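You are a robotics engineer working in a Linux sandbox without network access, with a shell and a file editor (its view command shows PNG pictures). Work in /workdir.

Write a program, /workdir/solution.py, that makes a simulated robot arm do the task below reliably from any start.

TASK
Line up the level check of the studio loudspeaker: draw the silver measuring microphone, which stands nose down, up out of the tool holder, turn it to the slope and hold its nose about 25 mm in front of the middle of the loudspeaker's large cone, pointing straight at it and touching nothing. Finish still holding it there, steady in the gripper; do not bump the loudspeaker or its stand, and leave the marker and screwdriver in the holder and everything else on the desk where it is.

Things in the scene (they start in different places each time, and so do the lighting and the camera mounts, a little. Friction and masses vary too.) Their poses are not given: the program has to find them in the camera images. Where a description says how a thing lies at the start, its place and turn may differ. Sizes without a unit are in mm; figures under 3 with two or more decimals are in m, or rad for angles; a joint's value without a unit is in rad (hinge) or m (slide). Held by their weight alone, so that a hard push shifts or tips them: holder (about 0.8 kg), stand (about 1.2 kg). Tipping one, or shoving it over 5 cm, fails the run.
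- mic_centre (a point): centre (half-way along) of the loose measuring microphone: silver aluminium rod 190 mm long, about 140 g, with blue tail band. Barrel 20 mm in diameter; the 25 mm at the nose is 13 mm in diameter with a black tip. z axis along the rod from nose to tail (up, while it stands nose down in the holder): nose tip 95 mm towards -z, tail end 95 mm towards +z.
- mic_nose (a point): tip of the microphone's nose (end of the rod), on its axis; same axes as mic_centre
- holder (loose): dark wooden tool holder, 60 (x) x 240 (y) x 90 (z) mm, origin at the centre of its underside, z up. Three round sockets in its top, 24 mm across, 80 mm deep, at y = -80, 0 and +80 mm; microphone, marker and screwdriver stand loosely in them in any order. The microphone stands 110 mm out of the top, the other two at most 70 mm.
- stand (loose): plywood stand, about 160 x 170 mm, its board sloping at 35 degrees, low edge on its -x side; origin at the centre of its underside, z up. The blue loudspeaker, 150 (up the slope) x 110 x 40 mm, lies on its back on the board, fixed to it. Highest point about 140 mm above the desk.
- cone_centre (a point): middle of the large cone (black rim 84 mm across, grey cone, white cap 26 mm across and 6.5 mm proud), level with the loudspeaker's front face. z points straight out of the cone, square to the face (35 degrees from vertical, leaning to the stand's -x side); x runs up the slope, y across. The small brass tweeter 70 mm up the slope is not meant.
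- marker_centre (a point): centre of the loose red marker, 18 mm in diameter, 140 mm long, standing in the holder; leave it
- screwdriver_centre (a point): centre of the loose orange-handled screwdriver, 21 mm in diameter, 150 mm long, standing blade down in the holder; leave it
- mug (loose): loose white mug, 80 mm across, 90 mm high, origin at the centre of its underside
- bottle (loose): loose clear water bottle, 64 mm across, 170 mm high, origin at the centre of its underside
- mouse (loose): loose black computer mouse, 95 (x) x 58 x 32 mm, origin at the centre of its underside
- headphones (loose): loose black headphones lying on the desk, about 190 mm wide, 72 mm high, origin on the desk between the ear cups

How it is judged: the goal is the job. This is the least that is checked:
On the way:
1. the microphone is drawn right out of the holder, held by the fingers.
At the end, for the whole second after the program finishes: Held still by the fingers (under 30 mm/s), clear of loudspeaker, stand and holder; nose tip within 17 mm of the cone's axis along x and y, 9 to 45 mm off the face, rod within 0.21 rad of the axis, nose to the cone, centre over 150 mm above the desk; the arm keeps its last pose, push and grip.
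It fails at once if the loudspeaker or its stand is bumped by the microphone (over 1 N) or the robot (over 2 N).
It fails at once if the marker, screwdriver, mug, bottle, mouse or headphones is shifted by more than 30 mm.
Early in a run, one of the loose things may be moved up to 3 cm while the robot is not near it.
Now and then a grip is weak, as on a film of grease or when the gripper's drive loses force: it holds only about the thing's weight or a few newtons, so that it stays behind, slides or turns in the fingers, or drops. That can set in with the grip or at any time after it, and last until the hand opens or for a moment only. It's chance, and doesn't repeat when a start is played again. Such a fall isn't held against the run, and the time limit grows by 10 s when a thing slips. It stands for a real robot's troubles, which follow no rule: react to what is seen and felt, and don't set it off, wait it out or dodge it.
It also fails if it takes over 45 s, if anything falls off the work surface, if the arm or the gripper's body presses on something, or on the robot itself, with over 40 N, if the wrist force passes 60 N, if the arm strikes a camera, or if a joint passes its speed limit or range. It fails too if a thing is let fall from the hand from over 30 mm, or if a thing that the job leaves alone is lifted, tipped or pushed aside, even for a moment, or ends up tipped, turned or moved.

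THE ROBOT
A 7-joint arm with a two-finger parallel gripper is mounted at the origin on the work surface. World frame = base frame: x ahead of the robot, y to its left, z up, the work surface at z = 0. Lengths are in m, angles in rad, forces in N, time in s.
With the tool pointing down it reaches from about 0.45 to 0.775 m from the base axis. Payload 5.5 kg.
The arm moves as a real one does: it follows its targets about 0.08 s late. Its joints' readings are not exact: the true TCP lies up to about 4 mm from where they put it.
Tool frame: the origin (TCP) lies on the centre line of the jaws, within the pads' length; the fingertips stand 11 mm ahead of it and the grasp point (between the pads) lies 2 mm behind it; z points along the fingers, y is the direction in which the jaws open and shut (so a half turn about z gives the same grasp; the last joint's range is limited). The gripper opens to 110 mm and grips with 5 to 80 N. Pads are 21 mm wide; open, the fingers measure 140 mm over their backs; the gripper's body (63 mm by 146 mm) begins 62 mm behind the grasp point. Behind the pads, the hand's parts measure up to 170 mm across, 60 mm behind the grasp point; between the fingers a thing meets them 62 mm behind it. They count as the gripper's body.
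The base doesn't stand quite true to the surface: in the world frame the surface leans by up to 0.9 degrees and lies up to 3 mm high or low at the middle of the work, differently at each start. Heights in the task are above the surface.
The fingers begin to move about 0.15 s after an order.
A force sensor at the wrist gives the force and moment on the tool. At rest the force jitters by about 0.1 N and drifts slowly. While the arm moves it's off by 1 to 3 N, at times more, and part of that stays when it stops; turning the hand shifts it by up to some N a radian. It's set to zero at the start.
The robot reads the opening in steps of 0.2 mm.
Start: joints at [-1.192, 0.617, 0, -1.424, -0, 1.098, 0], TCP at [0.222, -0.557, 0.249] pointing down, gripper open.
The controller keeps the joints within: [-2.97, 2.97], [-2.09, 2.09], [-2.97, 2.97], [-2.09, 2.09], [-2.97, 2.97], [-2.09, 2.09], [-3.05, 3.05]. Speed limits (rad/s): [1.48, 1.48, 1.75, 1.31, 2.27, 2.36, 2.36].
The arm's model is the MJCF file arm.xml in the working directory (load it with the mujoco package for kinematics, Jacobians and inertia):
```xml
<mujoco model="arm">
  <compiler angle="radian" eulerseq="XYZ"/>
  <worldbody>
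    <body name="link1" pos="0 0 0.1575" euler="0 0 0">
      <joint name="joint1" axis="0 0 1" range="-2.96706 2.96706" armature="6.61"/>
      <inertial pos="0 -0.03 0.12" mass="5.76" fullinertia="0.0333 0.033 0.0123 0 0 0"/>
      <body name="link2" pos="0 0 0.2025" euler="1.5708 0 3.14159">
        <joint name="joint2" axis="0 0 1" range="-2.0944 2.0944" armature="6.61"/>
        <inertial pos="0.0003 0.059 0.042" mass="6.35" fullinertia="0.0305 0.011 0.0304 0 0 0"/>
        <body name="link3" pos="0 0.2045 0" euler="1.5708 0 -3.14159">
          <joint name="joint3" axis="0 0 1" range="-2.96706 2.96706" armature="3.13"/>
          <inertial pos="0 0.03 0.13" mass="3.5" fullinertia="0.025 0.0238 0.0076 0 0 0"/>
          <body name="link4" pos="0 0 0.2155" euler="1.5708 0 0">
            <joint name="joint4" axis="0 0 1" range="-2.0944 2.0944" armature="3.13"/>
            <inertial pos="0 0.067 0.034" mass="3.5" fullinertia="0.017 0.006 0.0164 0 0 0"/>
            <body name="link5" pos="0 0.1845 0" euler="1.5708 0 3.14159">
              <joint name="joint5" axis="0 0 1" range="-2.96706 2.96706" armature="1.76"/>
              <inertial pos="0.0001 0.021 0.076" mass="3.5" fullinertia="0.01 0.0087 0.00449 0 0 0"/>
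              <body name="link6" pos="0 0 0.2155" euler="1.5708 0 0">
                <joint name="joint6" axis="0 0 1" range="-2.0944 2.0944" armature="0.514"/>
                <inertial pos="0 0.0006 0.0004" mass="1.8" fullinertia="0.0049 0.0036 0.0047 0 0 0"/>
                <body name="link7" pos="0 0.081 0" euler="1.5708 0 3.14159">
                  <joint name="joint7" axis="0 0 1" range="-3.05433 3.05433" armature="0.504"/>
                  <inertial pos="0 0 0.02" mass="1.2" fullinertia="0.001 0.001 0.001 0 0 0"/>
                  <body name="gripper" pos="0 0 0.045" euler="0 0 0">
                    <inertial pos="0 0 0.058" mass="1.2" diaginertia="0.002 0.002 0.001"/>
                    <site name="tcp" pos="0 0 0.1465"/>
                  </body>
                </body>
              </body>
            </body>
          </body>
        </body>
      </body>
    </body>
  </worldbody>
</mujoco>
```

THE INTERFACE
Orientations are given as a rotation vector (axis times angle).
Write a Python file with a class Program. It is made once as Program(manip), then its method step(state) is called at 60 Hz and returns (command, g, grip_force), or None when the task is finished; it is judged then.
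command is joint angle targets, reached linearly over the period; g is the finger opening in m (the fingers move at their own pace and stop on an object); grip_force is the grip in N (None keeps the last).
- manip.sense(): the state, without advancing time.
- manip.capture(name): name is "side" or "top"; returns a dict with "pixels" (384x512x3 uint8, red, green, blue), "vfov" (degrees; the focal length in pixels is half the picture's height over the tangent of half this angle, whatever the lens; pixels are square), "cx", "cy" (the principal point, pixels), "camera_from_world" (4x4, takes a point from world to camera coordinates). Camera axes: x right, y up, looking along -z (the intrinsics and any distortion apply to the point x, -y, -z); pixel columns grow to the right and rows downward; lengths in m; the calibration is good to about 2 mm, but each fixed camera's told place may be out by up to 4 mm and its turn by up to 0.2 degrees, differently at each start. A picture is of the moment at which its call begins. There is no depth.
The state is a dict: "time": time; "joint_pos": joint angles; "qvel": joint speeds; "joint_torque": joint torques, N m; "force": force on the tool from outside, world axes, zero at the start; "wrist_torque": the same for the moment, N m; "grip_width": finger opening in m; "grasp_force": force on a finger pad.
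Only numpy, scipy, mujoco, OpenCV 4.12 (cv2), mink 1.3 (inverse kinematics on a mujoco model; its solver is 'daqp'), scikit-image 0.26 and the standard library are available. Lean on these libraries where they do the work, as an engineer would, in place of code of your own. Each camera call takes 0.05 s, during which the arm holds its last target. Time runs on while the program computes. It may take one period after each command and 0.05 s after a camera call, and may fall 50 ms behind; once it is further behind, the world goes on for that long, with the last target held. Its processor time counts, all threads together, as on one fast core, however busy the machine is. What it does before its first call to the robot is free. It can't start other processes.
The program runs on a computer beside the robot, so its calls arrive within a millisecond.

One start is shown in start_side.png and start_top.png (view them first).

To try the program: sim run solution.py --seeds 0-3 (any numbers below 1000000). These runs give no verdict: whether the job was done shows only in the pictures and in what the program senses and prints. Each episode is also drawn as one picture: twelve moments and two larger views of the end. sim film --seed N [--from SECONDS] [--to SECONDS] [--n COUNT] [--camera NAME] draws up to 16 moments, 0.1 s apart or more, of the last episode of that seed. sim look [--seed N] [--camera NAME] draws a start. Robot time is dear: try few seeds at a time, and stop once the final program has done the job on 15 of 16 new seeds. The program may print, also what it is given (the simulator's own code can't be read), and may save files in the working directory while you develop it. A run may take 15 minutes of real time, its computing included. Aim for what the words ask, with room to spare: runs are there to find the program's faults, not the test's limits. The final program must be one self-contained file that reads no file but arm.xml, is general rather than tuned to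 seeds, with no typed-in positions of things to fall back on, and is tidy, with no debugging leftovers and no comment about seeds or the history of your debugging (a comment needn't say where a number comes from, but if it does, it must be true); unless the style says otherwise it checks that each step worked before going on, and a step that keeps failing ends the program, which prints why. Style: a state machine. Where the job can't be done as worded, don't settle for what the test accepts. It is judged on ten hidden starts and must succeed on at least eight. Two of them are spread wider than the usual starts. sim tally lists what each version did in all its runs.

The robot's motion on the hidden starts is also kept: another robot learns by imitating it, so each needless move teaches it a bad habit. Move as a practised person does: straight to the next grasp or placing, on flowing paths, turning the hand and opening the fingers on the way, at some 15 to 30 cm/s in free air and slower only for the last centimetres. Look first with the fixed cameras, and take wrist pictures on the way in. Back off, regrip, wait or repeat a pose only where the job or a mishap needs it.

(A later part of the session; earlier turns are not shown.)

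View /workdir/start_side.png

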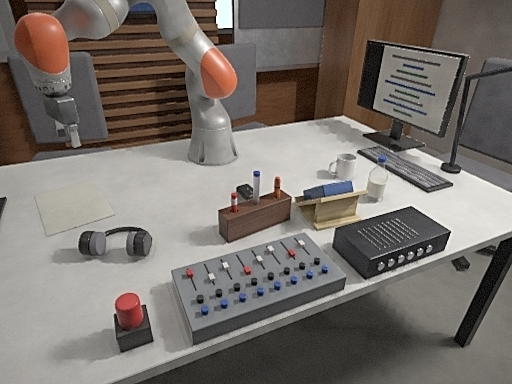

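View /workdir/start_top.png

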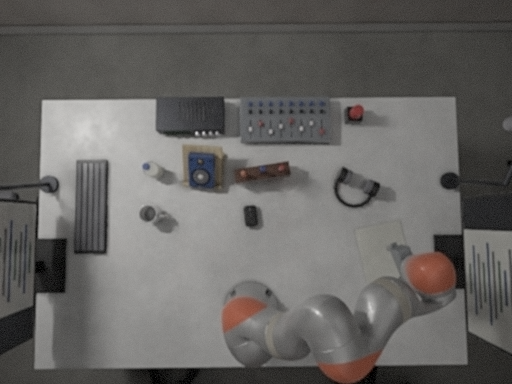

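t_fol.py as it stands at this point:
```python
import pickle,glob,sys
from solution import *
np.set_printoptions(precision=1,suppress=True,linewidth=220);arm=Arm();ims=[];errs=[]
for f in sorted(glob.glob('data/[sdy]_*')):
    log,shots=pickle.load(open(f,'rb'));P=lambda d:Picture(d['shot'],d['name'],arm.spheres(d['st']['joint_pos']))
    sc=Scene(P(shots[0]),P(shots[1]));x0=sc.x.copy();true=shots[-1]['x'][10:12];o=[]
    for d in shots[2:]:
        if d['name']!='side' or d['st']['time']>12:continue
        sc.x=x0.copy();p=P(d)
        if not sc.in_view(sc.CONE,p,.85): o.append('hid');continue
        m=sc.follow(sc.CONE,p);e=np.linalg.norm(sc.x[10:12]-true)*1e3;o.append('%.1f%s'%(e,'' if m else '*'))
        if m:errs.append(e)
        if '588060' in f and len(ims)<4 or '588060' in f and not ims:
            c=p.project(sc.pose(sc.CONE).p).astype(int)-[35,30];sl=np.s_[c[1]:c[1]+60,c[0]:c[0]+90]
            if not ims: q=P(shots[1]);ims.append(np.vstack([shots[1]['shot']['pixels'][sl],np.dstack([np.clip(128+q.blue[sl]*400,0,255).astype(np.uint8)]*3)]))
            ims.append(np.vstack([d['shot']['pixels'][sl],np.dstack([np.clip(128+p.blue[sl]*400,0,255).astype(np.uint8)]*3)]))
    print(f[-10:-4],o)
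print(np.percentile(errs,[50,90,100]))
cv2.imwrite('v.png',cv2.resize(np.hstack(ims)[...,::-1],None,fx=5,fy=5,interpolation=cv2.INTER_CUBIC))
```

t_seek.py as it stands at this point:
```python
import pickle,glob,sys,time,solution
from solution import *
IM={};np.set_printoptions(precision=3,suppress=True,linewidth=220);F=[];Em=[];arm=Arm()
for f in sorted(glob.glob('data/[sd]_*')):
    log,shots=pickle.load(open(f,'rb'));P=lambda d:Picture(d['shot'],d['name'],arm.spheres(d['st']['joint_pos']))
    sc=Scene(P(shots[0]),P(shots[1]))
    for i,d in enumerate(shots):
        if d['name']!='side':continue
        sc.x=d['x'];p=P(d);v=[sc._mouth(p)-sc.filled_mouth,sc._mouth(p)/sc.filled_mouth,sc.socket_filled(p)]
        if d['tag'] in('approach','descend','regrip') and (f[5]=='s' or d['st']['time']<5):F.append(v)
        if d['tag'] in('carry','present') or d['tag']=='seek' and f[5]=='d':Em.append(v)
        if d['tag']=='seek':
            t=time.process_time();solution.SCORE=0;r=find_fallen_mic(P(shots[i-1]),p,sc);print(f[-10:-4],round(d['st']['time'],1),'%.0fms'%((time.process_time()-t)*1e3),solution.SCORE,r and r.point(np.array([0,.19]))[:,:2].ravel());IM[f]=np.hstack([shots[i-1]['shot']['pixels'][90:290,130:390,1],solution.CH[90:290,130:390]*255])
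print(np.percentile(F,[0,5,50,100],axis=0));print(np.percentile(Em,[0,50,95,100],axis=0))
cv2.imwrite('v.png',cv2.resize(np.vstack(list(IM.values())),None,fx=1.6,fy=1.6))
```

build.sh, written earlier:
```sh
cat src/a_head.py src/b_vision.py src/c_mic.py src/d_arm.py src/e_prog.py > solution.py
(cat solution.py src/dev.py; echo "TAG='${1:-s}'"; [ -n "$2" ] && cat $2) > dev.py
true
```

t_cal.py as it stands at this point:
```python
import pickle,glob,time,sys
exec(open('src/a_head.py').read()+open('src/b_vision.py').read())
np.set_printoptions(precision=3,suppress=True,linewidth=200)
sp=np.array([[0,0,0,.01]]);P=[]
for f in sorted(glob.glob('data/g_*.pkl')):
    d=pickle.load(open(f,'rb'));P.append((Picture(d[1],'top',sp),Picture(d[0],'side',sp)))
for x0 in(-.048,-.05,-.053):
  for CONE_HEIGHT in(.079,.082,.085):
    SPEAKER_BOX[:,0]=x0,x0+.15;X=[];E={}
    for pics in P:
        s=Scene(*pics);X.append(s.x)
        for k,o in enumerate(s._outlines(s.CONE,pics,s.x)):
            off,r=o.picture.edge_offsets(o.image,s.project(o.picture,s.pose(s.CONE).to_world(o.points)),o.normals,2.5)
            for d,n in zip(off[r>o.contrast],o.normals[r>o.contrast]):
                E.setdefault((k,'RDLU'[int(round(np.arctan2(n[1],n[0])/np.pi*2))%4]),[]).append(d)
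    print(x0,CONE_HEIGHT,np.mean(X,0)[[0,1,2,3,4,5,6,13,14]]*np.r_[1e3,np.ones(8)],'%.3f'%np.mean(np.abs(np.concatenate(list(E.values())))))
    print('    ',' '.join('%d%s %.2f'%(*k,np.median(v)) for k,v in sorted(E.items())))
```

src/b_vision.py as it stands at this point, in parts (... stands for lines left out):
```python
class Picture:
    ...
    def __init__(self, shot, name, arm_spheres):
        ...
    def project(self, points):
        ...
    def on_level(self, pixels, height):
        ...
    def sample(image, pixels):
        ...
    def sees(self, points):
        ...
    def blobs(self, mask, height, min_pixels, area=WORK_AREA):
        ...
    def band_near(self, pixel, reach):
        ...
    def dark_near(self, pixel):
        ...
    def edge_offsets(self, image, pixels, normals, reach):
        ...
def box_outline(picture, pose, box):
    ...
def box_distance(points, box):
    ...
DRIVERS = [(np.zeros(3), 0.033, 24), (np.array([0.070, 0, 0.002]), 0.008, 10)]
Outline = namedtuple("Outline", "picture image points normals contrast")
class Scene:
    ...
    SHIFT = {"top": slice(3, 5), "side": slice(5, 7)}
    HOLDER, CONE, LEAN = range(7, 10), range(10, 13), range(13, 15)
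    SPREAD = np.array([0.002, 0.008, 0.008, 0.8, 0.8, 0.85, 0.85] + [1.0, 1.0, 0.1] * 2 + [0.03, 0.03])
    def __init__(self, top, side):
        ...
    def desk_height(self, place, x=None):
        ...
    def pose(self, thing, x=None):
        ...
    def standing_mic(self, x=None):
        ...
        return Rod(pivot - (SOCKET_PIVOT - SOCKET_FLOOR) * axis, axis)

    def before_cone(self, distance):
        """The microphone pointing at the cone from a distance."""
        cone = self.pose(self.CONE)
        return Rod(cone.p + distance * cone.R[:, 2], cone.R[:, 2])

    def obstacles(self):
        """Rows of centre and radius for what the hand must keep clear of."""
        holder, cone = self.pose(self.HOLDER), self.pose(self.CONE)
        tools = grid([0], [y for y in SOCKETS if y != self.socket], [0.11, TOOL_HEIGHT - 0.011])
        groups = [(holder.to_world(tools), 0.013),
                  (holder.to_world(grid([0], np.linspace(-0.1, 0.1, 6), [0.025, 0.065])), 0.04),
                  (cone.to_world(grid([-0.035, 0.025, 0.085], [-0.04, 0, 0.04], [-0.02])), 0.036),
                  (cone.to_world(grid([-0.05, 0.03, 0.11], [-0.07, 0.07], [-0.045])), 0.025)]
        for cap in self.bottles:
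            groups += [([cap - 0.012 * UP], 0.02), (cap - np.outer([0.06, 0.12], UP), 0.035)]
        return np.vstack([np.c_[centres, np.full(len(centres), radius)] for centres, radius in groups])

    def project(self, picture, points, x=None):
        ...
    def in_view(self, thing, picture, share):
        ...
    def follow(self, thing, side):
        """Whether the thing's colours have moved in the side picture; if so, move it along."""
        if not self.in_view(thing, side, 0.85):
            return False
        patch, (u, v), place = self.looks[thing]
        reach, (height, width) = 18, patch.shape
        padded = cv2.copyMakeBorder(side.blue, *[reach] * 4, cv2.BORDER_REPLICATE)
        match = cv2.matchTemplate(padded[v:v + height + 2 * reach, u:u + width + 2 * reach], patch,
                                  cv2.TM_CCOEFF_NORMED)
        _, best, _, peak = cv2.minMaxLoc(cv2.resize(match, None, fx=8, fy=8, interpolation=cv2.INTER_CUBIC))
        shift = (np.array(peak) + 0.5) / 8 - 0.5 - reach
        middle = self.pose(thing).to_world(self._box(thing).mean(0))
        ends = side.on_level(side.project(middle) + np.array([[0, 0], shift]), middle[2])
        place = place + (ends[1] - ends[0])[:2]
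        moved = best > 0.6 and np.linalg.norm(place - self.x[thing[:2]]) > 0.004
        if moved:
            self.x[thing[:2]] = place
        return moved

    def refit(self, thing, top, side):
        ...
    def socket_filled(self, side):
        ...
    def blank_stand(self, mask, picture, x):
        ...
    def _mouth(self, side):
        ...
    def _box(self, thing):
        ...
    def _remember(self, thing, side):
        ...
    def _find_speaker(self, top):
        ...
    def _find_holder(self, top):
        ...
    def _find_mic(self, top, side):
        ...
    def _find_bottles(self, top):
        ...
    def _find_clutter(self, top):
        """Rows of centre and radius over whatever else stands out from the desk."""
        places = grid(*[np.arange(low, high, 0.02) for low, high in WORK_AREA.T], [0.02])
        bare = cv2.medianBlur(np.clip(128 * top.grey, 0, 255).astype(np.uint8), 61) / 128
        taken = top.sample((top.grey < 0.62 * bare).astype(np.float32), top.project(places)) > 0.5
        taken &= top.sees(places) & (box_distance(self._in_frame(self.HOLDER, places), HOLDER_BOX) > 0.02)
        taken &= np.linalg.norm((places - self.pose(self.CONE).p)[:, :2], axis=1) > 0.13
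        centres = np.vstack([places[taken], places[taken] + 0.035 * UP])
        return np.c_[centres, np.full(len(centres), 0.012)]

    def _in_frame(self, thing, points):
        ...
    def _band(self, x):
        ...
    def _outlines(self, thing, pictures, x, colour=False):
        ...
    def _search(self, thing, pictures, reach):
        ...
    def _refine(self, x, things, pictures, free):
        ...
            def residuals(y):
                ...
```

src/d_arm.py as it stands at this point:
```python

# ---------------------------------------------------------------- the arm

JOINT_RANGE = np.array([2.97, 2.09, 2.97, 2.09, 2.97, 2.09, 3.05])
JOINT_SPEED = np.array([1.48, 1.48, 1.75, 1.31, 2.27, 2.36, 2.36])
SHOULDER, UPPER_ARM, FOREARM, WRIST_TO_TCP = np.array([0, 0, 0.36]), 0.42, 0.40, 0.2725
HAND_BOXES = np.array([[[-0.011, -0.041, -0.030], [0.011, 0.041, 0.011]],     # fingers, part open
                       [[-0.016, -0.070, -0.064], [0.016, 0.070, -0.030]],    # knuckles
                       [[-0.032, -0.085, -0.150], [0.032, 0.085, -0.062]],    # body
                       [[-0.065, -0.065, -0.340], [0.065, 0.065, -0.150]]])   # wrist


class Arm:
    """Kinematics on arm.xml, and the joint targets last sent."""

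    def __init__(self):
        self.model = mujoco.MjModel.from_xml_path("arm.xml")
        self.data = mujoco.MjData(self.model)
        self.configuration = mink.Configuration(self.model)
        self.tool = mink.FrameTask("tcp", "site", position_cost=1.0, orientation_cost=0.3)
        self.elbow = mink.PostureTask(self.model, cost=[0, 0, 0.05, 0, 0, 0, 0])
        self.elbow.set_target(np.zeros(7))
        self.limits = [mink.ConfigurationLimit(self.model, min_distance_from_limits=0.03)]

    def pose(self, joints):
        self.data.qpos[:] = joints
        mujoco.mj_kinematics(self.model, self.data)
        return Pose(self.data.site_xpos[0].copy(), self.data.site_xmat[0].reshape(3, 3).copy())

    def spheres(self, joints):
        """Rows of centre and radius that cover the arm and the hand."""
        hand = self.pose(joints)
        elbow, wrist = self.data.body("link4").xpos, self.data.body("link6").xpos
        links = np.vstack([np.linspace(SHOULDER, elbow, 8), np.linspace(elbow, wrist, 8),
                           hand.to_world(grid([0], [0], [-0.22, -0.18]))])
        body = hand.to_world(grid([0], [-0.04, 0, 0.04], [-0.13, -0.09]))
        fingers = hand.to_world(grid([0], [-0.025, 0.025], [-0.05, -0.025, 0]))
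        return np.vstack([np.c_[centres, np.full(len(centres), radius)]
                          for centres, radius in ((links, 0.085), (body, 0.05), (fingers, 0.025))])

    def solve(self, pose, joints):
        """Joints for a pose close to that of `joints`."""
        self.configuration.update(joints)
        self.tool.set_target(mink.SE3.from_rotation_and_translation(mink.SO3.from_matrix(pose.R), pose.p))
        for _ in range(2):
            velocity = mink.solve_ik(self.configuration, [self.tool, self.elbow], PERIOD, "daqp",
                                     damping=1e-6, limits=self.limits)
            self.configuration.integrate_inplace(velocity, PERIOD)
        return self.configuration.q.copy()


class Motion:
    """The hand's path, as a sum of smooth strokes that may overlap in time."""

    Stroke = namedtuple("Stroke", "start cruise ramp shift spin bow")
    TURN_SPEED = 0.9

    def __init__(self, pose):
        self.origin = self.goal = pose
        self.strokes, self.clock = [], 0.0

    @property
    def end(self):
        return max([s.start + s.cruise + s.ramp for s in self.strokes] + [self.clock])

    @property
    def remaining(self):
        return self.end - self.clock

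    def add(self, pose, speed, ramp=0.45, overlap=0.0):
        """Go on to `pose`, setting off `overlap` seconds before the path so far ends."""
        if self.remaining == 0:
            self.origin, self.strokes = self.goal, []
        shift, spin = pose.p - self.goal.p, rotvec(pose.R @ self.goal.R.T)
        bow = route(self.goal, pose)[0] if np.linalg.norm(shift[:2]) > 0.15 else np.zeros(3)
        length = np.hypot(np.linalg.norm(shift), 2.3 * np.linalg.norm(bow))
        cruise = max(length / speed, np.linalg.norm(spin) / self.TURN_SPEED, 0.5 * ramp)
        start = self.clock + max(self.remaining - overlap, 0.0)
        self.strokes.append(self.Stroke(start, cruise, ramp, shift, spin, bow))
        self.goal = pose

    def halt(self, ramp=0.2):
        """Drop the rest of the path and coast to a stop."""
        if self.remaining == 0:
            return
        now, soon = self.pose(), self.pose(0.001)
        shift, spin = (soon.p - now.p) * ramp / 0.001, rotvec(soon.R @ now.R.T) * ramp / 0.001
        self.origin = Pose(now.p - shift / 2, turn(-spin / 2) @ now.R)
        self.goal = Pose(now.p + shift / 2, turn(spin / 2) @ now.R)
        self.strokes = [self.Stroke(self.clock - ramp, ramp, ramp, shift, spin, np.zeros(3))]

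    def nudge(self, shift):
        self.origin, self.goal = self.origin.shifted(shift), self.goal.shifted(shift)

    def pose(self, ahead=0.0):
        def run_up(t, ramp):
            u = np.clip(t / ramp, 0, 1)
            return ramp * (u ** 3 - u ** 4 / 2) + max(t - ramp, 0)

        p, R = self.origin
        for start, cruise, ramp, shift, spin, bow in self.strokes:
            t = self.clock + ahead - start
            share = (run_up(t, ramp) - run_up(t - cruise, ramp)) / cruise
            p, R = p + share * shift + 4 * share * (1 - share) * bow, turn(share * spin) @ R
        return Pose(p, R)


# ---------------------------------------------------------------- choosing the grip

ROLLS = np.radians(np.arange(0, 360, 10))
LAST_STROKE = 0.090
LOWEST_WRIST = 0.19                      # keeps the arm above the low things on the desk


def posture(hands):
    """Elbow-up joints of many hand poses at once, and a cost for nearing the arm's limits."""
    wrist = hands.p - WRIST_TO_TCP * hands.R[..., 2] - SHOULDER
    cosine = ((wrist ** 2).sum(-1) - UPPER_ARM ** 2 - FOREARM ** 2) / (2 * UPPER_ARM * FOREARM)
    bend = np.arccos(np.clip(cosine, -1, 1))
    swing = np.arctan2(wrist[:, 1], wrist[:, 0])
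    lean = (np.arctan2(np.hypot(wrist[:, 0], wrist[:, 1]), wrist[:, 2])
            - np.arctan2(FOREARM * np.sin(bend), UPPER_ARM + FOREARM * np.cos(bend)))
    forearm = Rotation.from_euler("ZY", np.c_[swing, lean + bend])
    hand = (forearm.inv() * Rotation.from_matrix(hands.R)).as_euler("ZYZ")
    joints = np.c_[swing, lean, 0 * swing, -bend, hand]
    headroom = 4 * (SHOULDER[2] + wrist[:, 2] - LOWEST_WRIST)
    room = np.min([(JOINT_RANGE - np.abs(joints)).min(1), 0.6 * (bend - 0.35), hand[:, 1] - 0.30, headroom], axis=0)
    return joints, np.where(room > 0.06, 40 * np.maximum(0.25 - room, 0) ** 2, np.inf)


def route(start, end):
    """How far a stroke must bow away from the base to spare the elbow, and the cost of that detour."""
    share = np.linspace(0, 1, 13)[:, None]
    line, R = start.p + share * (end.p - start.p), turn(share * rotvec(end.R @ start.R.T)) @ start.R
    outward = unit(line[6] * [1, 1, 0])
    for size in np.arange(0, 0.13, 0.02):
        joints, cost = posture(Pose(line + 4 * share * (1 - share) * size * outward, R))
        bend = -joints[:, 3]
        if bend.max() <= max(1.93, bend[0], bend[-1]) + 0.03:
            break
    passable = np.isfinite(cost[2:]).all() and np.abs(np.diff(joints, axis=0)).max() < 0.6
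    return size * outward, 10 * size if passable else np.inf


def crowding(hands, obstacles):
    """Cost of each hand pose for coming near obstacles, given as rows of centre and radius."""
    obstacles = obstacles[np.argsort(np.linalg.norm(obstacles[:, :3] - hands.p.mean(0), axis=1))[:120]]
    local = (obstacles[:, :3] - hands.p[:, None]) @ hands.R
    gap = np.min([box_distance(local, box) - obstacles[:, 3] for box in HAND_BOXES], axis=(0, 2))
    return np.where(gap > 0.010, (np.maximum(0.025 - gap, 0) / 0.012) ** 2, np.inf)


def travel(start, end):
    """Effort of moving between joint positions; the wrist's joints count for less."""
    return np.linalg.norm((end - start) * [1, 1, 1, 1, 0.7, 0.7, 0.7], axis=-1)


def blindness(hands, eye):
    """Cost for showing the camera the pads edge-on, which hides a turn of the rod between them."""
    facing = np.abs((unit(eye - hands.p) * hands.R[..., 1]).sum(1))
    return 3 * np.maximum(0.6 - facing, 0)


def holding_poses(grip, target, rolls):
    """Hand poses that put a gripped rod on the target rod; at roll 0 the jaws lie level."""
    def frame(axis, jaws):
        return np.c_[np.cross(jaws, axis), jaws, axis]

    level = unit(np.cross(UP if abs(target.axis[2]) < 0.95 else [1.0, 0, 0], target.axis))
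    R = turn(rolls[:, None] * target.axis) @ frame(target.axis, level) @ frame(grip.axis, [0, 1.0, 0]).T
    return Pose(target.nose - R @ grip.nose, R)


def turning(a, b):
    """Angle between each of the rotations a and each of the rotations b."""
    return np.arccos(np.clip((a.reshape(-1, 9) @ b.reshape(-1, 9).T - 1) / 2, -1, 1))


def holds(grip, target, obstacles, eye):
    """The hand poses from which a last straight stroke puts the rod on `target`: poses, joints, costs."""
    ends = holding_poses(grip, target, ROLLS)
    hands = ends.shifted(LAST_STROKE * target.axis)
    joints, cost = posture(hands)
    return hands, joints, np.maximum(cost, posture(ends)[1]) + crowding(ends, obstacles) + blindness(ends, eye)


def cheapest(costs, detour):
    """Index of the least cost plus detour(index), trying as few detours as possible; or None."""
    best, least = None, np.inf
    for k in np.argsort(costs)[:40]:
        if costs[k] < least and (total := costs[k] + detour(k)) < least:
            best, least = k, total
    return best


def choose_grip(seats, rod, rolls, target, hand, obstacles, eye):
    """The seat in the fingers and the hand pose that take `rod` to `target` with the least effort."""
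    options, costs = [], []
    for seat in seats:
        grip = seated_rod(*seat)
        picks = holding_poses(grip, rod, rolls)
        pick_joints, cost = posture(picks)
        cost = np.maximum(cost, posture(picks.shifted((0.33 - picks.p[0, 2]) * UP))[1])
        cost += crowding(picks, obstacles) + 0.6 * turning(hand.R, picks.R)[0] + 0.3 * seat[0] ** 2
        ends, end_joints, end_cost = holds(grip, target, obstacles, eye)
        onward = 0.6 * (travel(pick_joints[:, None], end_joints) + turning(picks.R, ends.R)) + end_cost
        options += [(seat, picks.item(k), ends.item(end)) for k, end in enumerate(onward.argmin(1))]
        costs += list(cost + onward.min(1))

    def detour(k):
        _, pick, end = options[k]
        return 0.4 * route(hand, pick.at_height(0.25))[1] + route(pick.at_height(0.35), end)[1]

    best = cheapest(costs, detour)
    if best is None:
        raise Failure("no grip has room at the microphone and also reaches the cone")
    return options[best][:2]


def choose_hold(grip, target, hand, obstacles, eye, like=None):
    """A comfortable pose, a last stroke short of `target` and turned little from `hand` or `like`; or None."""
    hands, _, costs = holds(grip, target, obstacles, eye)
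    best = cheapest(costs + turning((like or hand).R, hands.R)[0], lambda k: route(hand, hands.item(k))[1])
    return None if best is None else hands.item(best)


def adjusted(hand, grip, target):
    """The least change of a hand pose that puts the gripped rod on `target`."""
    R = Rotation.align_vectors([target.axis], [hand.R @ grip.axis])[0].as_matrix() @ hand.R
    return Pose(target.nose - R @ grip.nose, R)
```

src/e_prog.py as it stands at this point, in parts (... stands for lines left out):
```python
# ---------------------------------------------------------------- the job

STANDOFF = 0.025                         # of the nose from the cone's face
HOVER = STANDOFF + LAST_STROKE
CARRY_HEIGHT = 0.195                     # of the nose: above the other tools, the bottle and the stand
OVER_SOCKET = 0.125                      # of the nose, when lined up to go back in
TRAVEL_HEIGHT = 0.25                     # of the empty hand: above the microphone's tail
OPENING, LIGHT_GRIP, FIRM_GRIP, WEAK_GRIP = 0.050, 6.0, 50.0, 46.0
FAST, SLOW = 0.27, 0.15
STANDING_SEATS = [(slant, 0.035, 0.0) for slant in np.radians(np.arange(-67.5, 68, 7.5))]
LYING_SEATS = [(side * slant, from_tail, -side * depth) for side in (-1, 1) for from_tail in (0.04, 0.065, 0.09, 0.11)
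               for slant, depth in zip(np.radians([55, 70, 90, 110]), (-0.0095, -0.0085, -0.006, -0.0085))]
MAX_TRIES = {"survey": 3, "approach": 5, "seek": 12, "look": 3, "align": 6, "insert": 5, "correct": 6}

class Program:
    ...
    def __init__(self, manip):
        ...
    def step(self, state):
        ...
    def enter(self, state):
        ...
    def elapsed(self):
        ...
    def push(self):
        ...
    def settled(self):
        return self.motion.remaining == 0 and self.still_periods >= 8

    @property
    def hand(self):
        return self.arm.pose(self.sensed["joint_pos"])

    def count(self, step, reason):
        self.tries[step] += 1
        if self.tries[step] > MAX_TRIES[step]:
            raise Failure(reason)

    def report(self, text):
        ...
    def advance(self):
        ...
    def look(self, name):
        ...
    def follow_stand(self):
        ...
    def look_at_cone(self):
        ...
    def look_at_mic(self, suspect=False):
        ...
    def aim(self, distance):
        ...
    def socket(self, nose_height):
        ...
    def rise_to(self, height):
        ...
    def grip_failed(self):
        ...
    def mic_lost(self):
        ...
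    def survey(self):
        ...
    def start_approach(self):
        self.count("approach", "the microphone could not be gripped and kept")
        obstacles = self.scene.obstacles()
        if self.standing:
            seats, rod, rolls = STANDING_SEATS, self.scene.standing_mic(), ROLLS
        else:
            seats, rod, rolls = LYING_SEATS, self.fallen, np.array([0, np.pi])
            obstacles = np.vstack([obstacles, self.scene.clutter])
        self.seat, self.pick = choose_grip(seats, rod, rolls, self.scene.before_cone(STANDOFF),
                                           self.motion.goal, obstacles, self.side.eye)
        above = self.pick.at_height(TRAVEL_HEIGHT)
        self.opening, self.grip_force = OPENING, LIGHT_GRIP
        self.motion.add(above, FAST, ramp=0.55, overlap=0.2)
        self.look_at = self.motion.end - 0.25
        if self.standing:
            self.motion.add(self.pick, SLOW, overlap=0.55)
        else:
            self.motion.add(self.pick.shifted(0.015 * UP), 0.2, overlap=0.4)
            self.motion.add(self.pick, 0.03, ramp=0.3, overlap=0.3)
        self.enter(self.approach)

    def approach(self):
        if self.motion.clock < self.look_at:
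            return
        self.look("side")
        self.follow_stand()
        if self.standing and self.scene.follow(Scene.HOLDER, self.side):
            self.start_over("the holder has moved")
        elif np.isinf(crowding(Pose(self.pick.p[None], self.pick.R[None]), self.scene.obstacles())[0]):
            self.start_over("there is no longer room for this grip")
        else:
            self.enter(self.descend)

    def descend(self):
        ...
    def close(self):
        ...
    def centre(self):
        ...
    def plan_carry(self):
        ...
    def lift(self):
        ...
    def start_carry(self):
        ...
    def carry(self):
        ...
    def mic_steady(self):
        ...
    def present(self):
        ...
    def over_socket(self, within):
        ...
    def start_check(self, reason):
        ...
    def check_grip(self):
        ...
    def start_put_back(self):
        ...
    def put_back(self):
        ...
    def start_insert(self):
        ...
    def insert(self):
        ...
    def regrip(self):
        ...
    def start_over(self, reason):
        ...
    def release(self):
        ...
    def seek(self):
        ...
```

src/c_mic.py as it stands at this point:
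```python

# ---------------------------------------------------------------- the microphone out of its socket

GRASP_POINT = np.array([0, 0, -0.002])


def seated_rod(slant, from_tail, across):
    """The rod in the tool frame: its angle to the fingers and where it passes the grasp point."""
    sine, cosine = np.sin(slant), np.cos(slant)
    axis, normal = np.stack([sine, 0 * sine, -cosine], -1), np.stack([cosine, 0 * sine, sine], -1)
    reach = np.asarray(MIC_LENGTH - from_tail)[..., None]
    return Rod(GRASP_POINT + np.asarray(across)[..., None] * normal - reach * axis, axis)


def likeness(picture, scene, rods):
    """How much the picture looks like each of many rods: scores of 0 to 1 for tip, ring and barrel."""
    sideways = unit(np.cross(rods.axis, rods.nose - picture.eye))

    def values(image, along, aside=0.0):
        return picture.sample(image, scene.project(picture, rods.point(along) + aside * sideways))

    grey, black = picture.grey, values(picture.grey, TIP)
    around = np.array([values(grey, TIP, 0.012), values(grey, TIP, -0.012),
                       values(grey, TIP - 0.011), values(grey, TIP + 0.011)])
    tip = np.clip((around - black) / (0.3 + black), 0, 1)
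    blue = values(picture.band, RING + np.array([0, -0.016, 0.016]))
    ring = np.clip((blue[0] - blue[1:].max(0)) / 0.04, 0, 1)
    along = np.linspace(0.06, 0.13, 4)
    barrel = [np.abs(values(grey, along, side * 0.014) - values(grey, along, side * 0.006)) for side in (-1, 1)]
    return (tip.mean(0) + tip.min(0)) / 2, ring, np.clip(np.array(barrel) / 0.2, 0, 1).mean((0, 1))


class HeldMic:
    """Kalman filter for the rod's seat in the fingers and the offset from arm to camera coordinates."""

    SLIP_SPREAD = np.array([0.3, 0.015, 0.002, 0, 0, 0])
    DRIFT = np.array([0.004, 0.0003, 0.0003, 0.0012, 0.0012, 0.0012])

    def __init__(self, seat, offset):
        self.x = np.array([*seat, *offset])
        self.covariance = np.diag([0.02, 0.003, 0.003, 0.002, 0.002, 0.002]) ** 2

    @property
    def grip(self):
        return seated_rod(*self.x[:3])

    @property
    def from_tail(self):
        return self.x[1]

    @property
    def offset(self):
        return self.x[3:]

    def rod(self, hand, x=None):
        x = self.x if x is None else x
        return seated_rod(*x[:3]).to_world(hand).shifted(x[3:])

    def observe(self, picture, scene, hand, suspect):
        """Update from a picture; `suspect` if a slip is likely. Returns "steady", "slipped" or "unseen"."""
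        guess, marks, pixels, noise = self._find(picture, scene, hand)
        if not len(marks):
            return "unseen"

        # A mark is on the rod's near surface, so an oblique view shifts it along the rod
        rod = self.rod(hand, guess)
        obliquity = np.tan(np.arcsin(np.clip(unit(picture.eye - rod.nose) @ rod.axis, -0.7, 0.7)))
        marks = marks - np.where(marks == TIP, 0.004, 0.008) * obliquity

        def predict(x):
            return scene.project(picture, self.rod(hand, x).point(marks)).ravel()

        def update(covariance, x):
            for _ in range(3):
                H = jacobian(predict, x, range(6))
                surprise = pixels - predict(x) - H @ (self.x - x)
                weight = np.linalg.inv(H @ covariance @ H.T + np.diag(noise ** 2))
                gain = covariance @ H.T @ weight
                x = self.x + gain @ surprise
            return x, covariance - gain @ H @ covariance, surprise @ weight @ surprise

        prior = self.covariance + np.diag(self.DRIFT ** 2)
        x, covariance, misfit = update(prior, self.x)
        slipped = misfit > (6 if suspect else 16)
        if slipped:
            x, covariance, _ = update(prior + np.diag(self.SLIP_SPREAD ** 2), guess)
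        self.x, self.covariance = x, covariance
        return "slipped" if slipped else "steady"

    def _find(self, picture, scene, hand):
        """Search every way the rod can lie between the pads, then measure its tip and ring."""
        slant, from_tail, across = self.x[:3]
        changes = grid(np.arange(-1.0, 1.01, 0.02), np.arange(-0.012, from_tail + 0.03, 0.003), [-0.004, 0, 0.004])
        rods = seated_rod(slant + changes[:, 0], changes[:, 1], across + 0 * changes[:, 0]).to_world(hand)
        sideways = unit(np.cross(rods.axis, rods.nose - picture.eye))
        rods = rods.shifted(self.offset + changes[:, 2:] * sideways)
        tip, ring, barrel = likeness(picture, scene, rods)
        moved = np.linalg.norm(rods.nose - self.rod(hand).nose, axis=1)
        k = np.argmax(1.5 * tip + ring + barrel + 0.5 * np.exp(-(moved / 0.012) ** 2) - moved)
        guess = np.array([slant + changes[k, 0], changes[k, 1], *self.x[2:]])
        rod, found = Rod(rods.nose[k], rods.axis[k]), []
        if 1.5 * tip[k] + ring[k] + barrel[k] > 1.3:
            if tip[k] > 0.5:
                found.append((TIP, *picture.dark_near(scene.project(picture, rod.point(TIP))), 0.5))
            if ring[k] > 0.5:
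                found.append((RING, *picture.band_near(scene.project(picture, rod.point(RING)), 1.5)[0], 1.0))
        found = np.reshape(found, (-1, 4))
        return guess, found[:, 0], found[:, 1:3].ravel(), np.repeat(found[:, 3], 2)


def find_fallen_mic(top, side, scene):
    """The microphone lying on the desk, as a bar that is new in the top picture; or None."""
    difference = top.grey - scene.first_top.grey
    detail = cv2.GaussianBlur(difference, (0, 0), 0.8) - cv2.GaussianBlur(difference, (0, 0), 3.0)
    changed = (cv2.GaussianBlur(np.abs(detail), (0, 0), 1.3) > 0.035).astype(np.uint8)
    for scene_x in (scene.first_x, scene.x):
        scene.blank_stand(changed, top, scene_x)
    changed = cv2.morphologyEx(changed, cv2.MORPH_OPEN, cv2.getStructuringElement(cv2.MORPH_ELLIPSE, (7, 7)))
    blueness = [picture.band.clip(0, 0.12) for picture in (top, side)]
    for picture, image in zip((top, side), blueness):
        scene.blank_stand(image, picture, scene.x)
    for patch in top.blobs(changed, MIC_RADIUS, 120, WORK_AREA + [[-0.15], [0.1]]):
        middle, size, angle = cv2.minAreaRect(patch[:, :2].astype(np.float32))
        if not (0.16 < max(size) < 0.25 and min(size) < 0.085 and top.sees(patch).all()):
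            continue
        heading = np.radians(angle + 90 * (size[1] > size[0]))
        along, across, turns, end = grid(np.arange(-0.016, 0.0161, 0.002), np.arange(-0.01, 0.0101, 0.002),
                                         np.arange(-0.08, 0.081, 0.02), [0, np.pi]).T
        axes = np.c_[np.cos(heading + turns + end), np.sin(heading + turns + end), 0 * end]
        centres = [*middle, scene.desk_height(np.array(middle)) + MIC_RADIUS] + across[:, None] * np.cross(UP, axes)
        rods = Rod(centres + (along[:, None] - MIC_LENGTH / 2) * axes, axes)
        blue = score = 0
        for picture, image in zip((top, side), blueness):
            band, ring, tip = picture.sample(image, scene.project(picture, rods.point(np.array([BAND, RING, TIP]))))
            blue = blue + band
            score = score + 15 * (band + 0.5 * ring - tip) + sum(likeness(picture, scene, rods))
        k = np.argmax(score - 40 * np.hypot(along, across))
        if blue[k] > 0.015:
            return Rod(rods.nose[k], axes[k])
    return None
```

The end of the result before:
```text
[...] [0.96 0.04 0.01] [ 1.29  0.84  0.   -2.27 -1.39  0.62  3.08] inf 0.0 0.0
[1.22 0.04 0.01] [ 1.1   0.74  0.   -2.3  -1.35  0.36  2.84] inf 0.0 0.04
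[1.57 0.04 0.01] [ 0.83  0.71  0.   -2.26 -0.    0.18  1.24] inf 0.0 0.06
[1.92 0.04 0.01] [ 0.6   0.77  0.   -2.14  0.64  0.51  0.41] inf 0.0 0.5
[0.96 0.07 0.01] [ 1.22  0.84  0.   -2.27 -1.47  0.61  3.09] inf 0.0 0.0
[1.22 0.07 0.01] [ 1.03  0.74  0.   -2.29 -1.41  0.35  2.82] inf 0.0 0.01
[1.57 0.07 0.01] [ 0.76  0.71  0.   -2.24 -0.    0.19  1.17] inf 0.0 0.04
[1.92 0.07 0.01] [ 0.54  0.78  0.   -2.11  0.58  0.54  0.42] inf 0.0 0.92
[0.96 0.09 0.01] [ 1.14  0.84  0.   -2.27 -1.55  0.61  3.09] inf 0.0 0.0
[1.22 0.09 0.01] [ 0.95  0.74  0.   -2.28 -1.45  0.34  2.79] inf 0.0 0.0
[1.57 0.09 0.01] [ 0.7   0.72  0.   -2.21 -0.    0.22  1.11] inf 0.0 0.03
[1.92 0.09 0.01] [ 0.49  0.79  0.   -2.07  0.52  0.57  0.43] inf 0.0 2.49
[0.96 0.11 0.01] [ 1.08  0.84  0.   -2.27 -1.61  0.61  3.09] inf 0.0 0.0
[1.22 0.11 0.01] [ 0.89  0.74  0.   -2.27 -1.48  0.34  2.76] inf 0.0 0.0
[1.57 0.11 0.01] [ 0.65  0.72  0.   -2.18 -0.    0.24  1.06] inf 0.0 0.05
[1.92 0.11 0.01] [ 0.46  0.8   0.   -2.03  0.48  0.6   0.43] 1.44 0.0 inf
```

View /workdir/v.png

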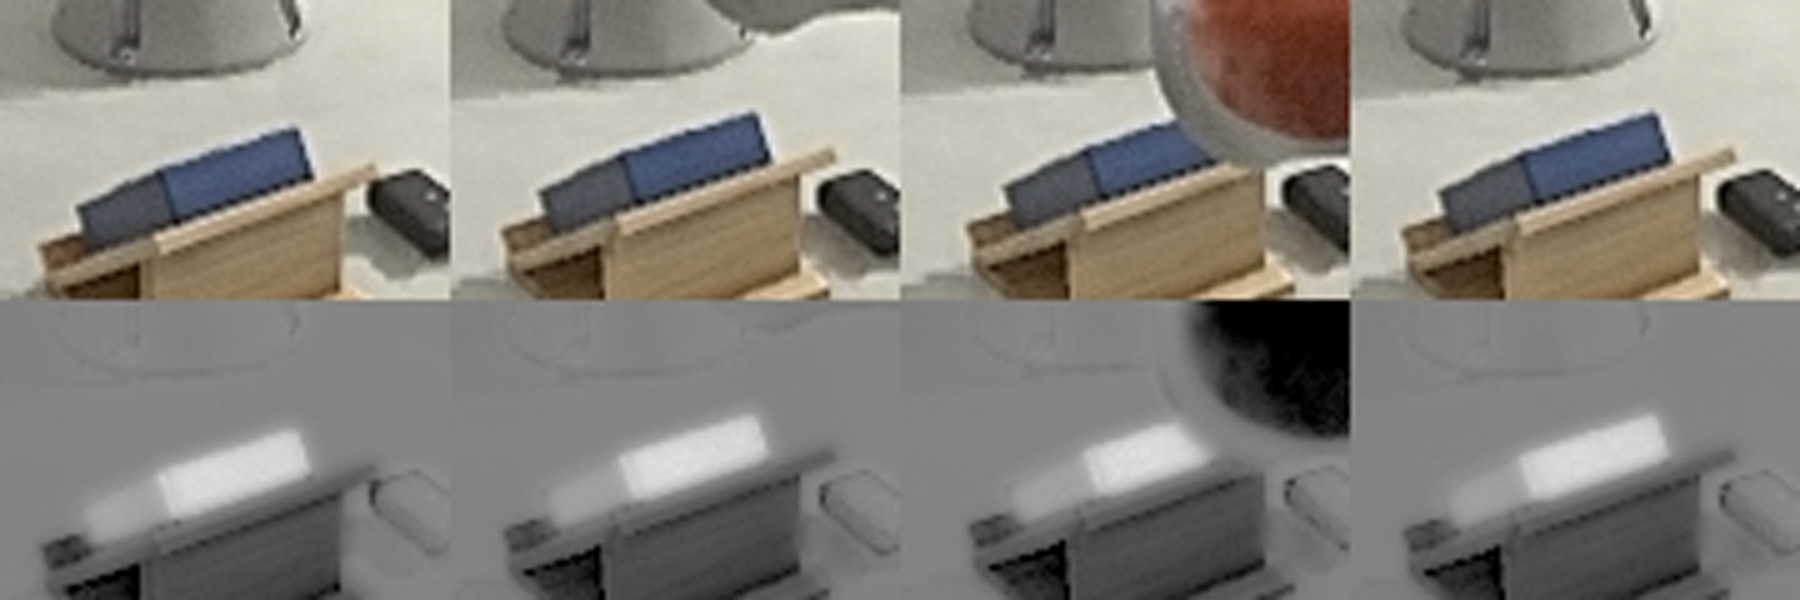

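```bash
cd /workdir; python - <<'E'
s=open('src/b_vision.py').read()
a=s.index("        if not self.in_view(thing, side, 0.85)");b=s.index("        _, best, _, peak")
s=s[:a]+'''        patch, (u, v), place = self.looks[thing]
        reach, (height, width) = 18, patch.shape
        middle = self.pose(thing).to_world(self._box(thing).mean(0))
        pixels = grid(v + np.arange(height), u + np.arange(width))[:, ::-1]
        seen = side.sees(side.on_level(pixels, middle[2])).reshape(patch.shape).astype(np.uint8)
        seen = cv2.erode(seen, np.ones((9, 9)))
        if seen.mean() < 0.55:
            return False
        padded = cv2.copyMakeBorder(side.blue, *[reach] * 4, cv2.BORDER_REPLICATE)
        match = cv2.matchTemplate(padded[v:v + height + 2 * reach, u:u + width + 2 * reach], patch,
                                  cv2.TM_CCOEFF_NORMED, mask=seen)
'''+s[b:]
s=s.replace('''        middle = self.pose(thing).to_world(self._box(thing).mean(0))
        ends =''','''        ends =''')
s=s.replace("cv2.minMaxLoc(cv2.resize(match,","cv2.minMaxLoc(cv2.resize(np.nan_to_num(match, posinf=0, neginf=0),\n                                                   ").replace("\n                                                    None, fx","\n                                                    None, fx")
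s=s.replace("moved = best > 0.6","moved = best > 0.75")
s=s.replace('''    def obstacles(self):
''','''    def obstacles(self, low_things=False):
''')
s=s.replace('''        return np.vstack([np.c_[centres, np.full(len(centres), radius)] for centres, radius in groups])''','''        if low_things:
            groups.append((self.clutter, 0.012))
        return np.vstack([np.c_[centres, np.full(len(centres), radius)] for centres, radius in groups])''')
s=s.replace('''        centres = np.vstack([places[taken], places[taken] + 0.035 * UP])
        return np.c_[centres, np.full(len(centres), 0.012)]
''','''        return np.vstack([places[taken], places[taken] + 0.035 * UP])
''').replace('"""Rows of centre and radius over whatever else stands out from the desk."""','"""Points over whatever else stands out from the desk."""')
open('src/b_vision.py','w').write(s)
s=open('src/d_arm.py').read()
s=s.replace("headroom = 4 * (SHOULDER[2] + wrist[:, 2] - LOWEST_WRIST)","headroom = 2 * (SHOULDER[2] + wrist[:, 2] - LOWEST_WRIST)").replace("LOWEST_WRIST = 0.19 ","LOWEST_WRIST = 0.135")
open('src/d_arm.py','w').write(s)
s=open('src/e_prog.py').read()
s=s.replace('''        obstacles = self.scene.obstacles()
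        if self.standing:''','''        if self.standing:''').replace('''            obstacles = np.vstack([obstacles, self.scene.clutter])
''','').replace("self.motion.goal, obstacles, self.side.eye)","self.motion.goal, self.obstacles, self.side.eye)").replace("self.scene.obstacles()","self.obstacles")
s=s.replace('''    def count(self''','''    @property
    def obstacles(self):
        return self.scene.obstacles(low_things=not self.standing)

    def count(self''')
s=s.replace("50.0, 46.0","50.0, 45.0")
open('src/e_prog.py','w').write(s)
s=open('src/c_mic.py').read()
a=s.index("def find_fallen_mic")
s=s[:a]+'''def new_bars(top, scene):
    """Middle and heading of rod-sized bars in the top picture that were not there at the start."""
    difference = top.grey - scene.first_top.grey
    detail = cv2.GaussianBlur(difference, (0, 0), 0.8) - cv2.GaussianBlur(difference, (0, 0), 3.0)
    change = cv2.GaussianBlur(np.abs(detail), (0, 0), 1.3)
    for x in (scene.first_x, scene.x):
        scene.blank_stand(change, top, x)
    disc = cv2.getStructuringElement(cv2.MORPH_ELLIPSE, (7, 7))
    for level in (0.05, 0.035, 0.022):
        changed = cv2.morphologyEx((change > level).astype(np.uint8), cv2.MORPH_OPEN, disc)
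        for patch in top.blobs(changed, MIC_RADIUS, 120, WORK_AREA + [[-0.15], [0.1]]):
            middle, size, angle = cv2.minAreaRect(patch[:, :2].astype(np.float32))
            if 0.175 < max(size) < 0.24 and min(size) < 0.085 and top.sees(patch).all():
                yield np.array(middle), np.radians(angle + 90 * (size[1] > size[0]))


def find_fallen_mic(top, side, scene):
    """The microphone lying on the desk: a new bar with blue at one end. None if there is none."""
    blueness = [picture.band.clip(0, 0.12) for picture in (top, side)]
    for picture, image in zip((top, side), blueness):
        scene.blank_stand(image, picture, scene.x)
    along, across, heading = grid(np.arange(-0.016, 0.0161, 0.002), np.arange(-0.01, 0.0101, 0.002),
                                  np.add.outer([0, np.pi], np.arange(-0.08, 0.081, 0.02)).ravel()).T
    for middle, angle in new_bars(top, scene):
        axes = np.c_[np.cos(angle + heading), np.sin(angle + heading), 0 * heading]
        centres = [*middle, scene.desk_height(middle) + MIC_RADIUS] + across[:, None] * np.cross(UP, axes)
        rods = Rod(centres + (along[:, None] - MIC_LENGTH / 2) * axes, axes)
        blue, score = 0, -40 * np.hypot(along, across)
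        for picture, image in zip((top, side), blueness):
            band, ring, tip = picture.sample(image, scene.project(picture, rods.point(np.array([BAND, RING, TIP]))))
            blue = blue + band
            score = score + 15 * (band + 0.5 * ring - tip) + sum(likeness(picture, scene, rods))
        k = score.argmax()
        if blue[k] > 0.015:
            return Rod(rods.nose[k], axes[k])
    return None

'''
open('src/c_mic.py','w').write(s)
E
sh build.sh; sed -i '/hid/d' t_fol.py; python t_fol.py | cut -c1-90; sed -i 's/;IM\[f\].*$//; /imwrite/d' t_seek.py; python t_seek.py | grep -v None | awk '!s[$1]++'; sh build.sh d src/h_drop.py; sim run dev.py --seeds 20,24,25 2>&1
```

```text
496055 ['0.0', '32.2*', '0.0', '0.0', '0.0', '0.0', '0.0', '0.0']
775440 ['0.2', '0.2', '0.2', '0.2', '0.4', '0.2', '0.2', '0.2', '0.4', '0.2', '0.2', '0.4'
387696 ['20.1*', '20.1*', '1.6', '1.9', '1.7', '1.7', '1.7']
567304 ['1.5', '1.5', '1.8', '2.0', '2.0', '2.0', '2.0']
245384 ['0.2', '0.2', '0.2', '0.2', '0.2', '0.4']
102074 ['0.0*', '0.0*', '20.6', '21.5', '21.5', '21.5']
156538 ['1.8', '1.8', '1.8', '1.8', '1.8', '1.8']
706644 ['3.0', '3.0', '3.0', '3.0', '3.0', '3.0']
101074 ['1.2', '1.2', '1.2', '1.2', '1.2']
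411246 ['3.7', '3.8', '3.7', '3.8', '3.8']
627309 ['0.8', '0.6', '1.0', '0.6', '0.6']
463435 []
970471 ['27.7*', '27.7*', '3.4', '3.6', '3.6']
079676 ['0.7', '0.7', '0.6', '0.6', '0.6', '0.6']
512006 ['1.2', '0.8', '1.2', '1.2', '1.2']
369873 ['2.7', '2.9', '2.7', '2.9', '2.9']
682349 ['2.2', '2.3', '2.2', '2.2', '2.3']
017206 ['25.0*', '2.0', '2.2', '2.2', '2.0']
636798 ['2.0', '2.0', '2.0', '2.0', '2.0']
483757 ['1.3', '1.3', '0.8', '1.3', '1.3']
115002 ['0.8', '0.8', '0.8', '0.8', '0.8']
426297 ['3.4', '29.4*', '3.7', '2.4', '1.9']
979141 ['0.6', '1.4', '0.6', '0.6', '0.6', '0.6', '1.9']
419423 ['1.9', '1.5', '1.5', '1.9', '1.9', '1.9', '1.9']
588060 ['1.1', '1.3', '1.1', '1.3', '1.3', '1.1', '1.1']
[ 1.3  3.2 21.5]
496055 7.6 11ms 0 [ 0.156 -0.008  0.344  0.022]
775440 14.2 11ms 0 [0.388 0.193 0.199 0.207]
567304 10.6 11ms 0 [ 0.45  -0.145  0.273 -0.076]
245384 9.9 11ms 0 [0.39  0.191 0.201 0.205]
102074 10.5 12ms 0 [0.492 0.064 0.32  0.143]
156538 10.8 11ms 0 [0.369 0.192 0.195 0.269]
[[-0.221  0.734  1.   ]
 [-0.107  0.883  1.   ]
 [ 0.012  1.015  1.   ]
[[-1.126  0.031  0.   ]
 [-0.556  0.131  0.   ]
 [-0.211  0.723  0.   ]
 [-0.154  0.798  0.   ]]
seed 20: ran (11.78 s, 0.05 s of it while the program computed)
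  peaks (forces smoothed over 0.04 s; joint_speed as a share of its limit): {'wrist_N': 4.34, 'joint_speed': 0.47}
  printed:
    2.0 s: the stand has moved
    6.2 s: the grip force has faded
    6.5 s: the microphone has left the fingers
    Stopped at 10.3 s: no grip has room at the microphone and also reaches the cone
    survey@0.00 approach@0.05 descend@2.03 close@2.87 lift@3.35 carry@4.43 check_grip@6.20 release@6.47 seek@6.77
    data/d_1799225021626271037.pkl cpu max 80 med 0.0 seat [0.916 0.035 0.   ] held [ 0.92 35.66  0.63 -0.07  0.38  0.39] measured True
seed 24: ran (12.68 s, 0.05 s of it while the program computed)
  peaks (forces smoothed over 0.04 s; joint_speed as a share of its limit): {'wrist_N': 4.57, 'joint_speed': 0.68}
  printed:
    1.9 s: the stand has moved
    6.3 s: the grip force has faded
    6.6 s: the microphone has left the fingers
    Stopped at 11.2 s: no grip has room at the microphone and also reaches the cone
    survey@0.00 approach@0.05 descend@1.88 close@2.75 lift@3.23 carry@4.35 check_grip@6.32 release@6.58 seek@6.88
    data/d_1799225022520520177.pkl cpu max 79 med 0.0 seat [0.131 0.035 0.   ] held [ 1.300e-01  3.584e+01  1.700e-01 -2.400e-01 -3.000e-02  5.000e-01] measured True
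seed 25: ran (17.65 s)
  peaks (forces smoothed over 0.04 s; joint_speed as a share of its limit): {'wrist_N': 4.73, 'joint_speed': 0.54}
  printed:
    3.9 s: the stand has moved
    8.1 s: the grip force has faded
    8.3 s: the microphone has left the fingers
    Stopped at 16.4 s: the microphone is neither in its socket nor lying free on the desk
    survey@0.00 approach@0.05 descend@3.85 close@4.68 lift@5.17 carry@6.27 check_grip@8.08 release@8.35 seek@8.65
    data/d_1799225026633319368.pkl cpu max 70 med 0.0 seat [0.785 0.035 0.   ] held [ 0.78 36.09  0.44 -0.12  0.23  0.65] measured True
seed 20 drawn, picture: /workdir/pics/film_44_20.png
seed 24 drawn, picture: /workdir/pics/film_44_24.png
seed 25 drawn, picture: /workdir/pics/film_44_25.png
3 run
```

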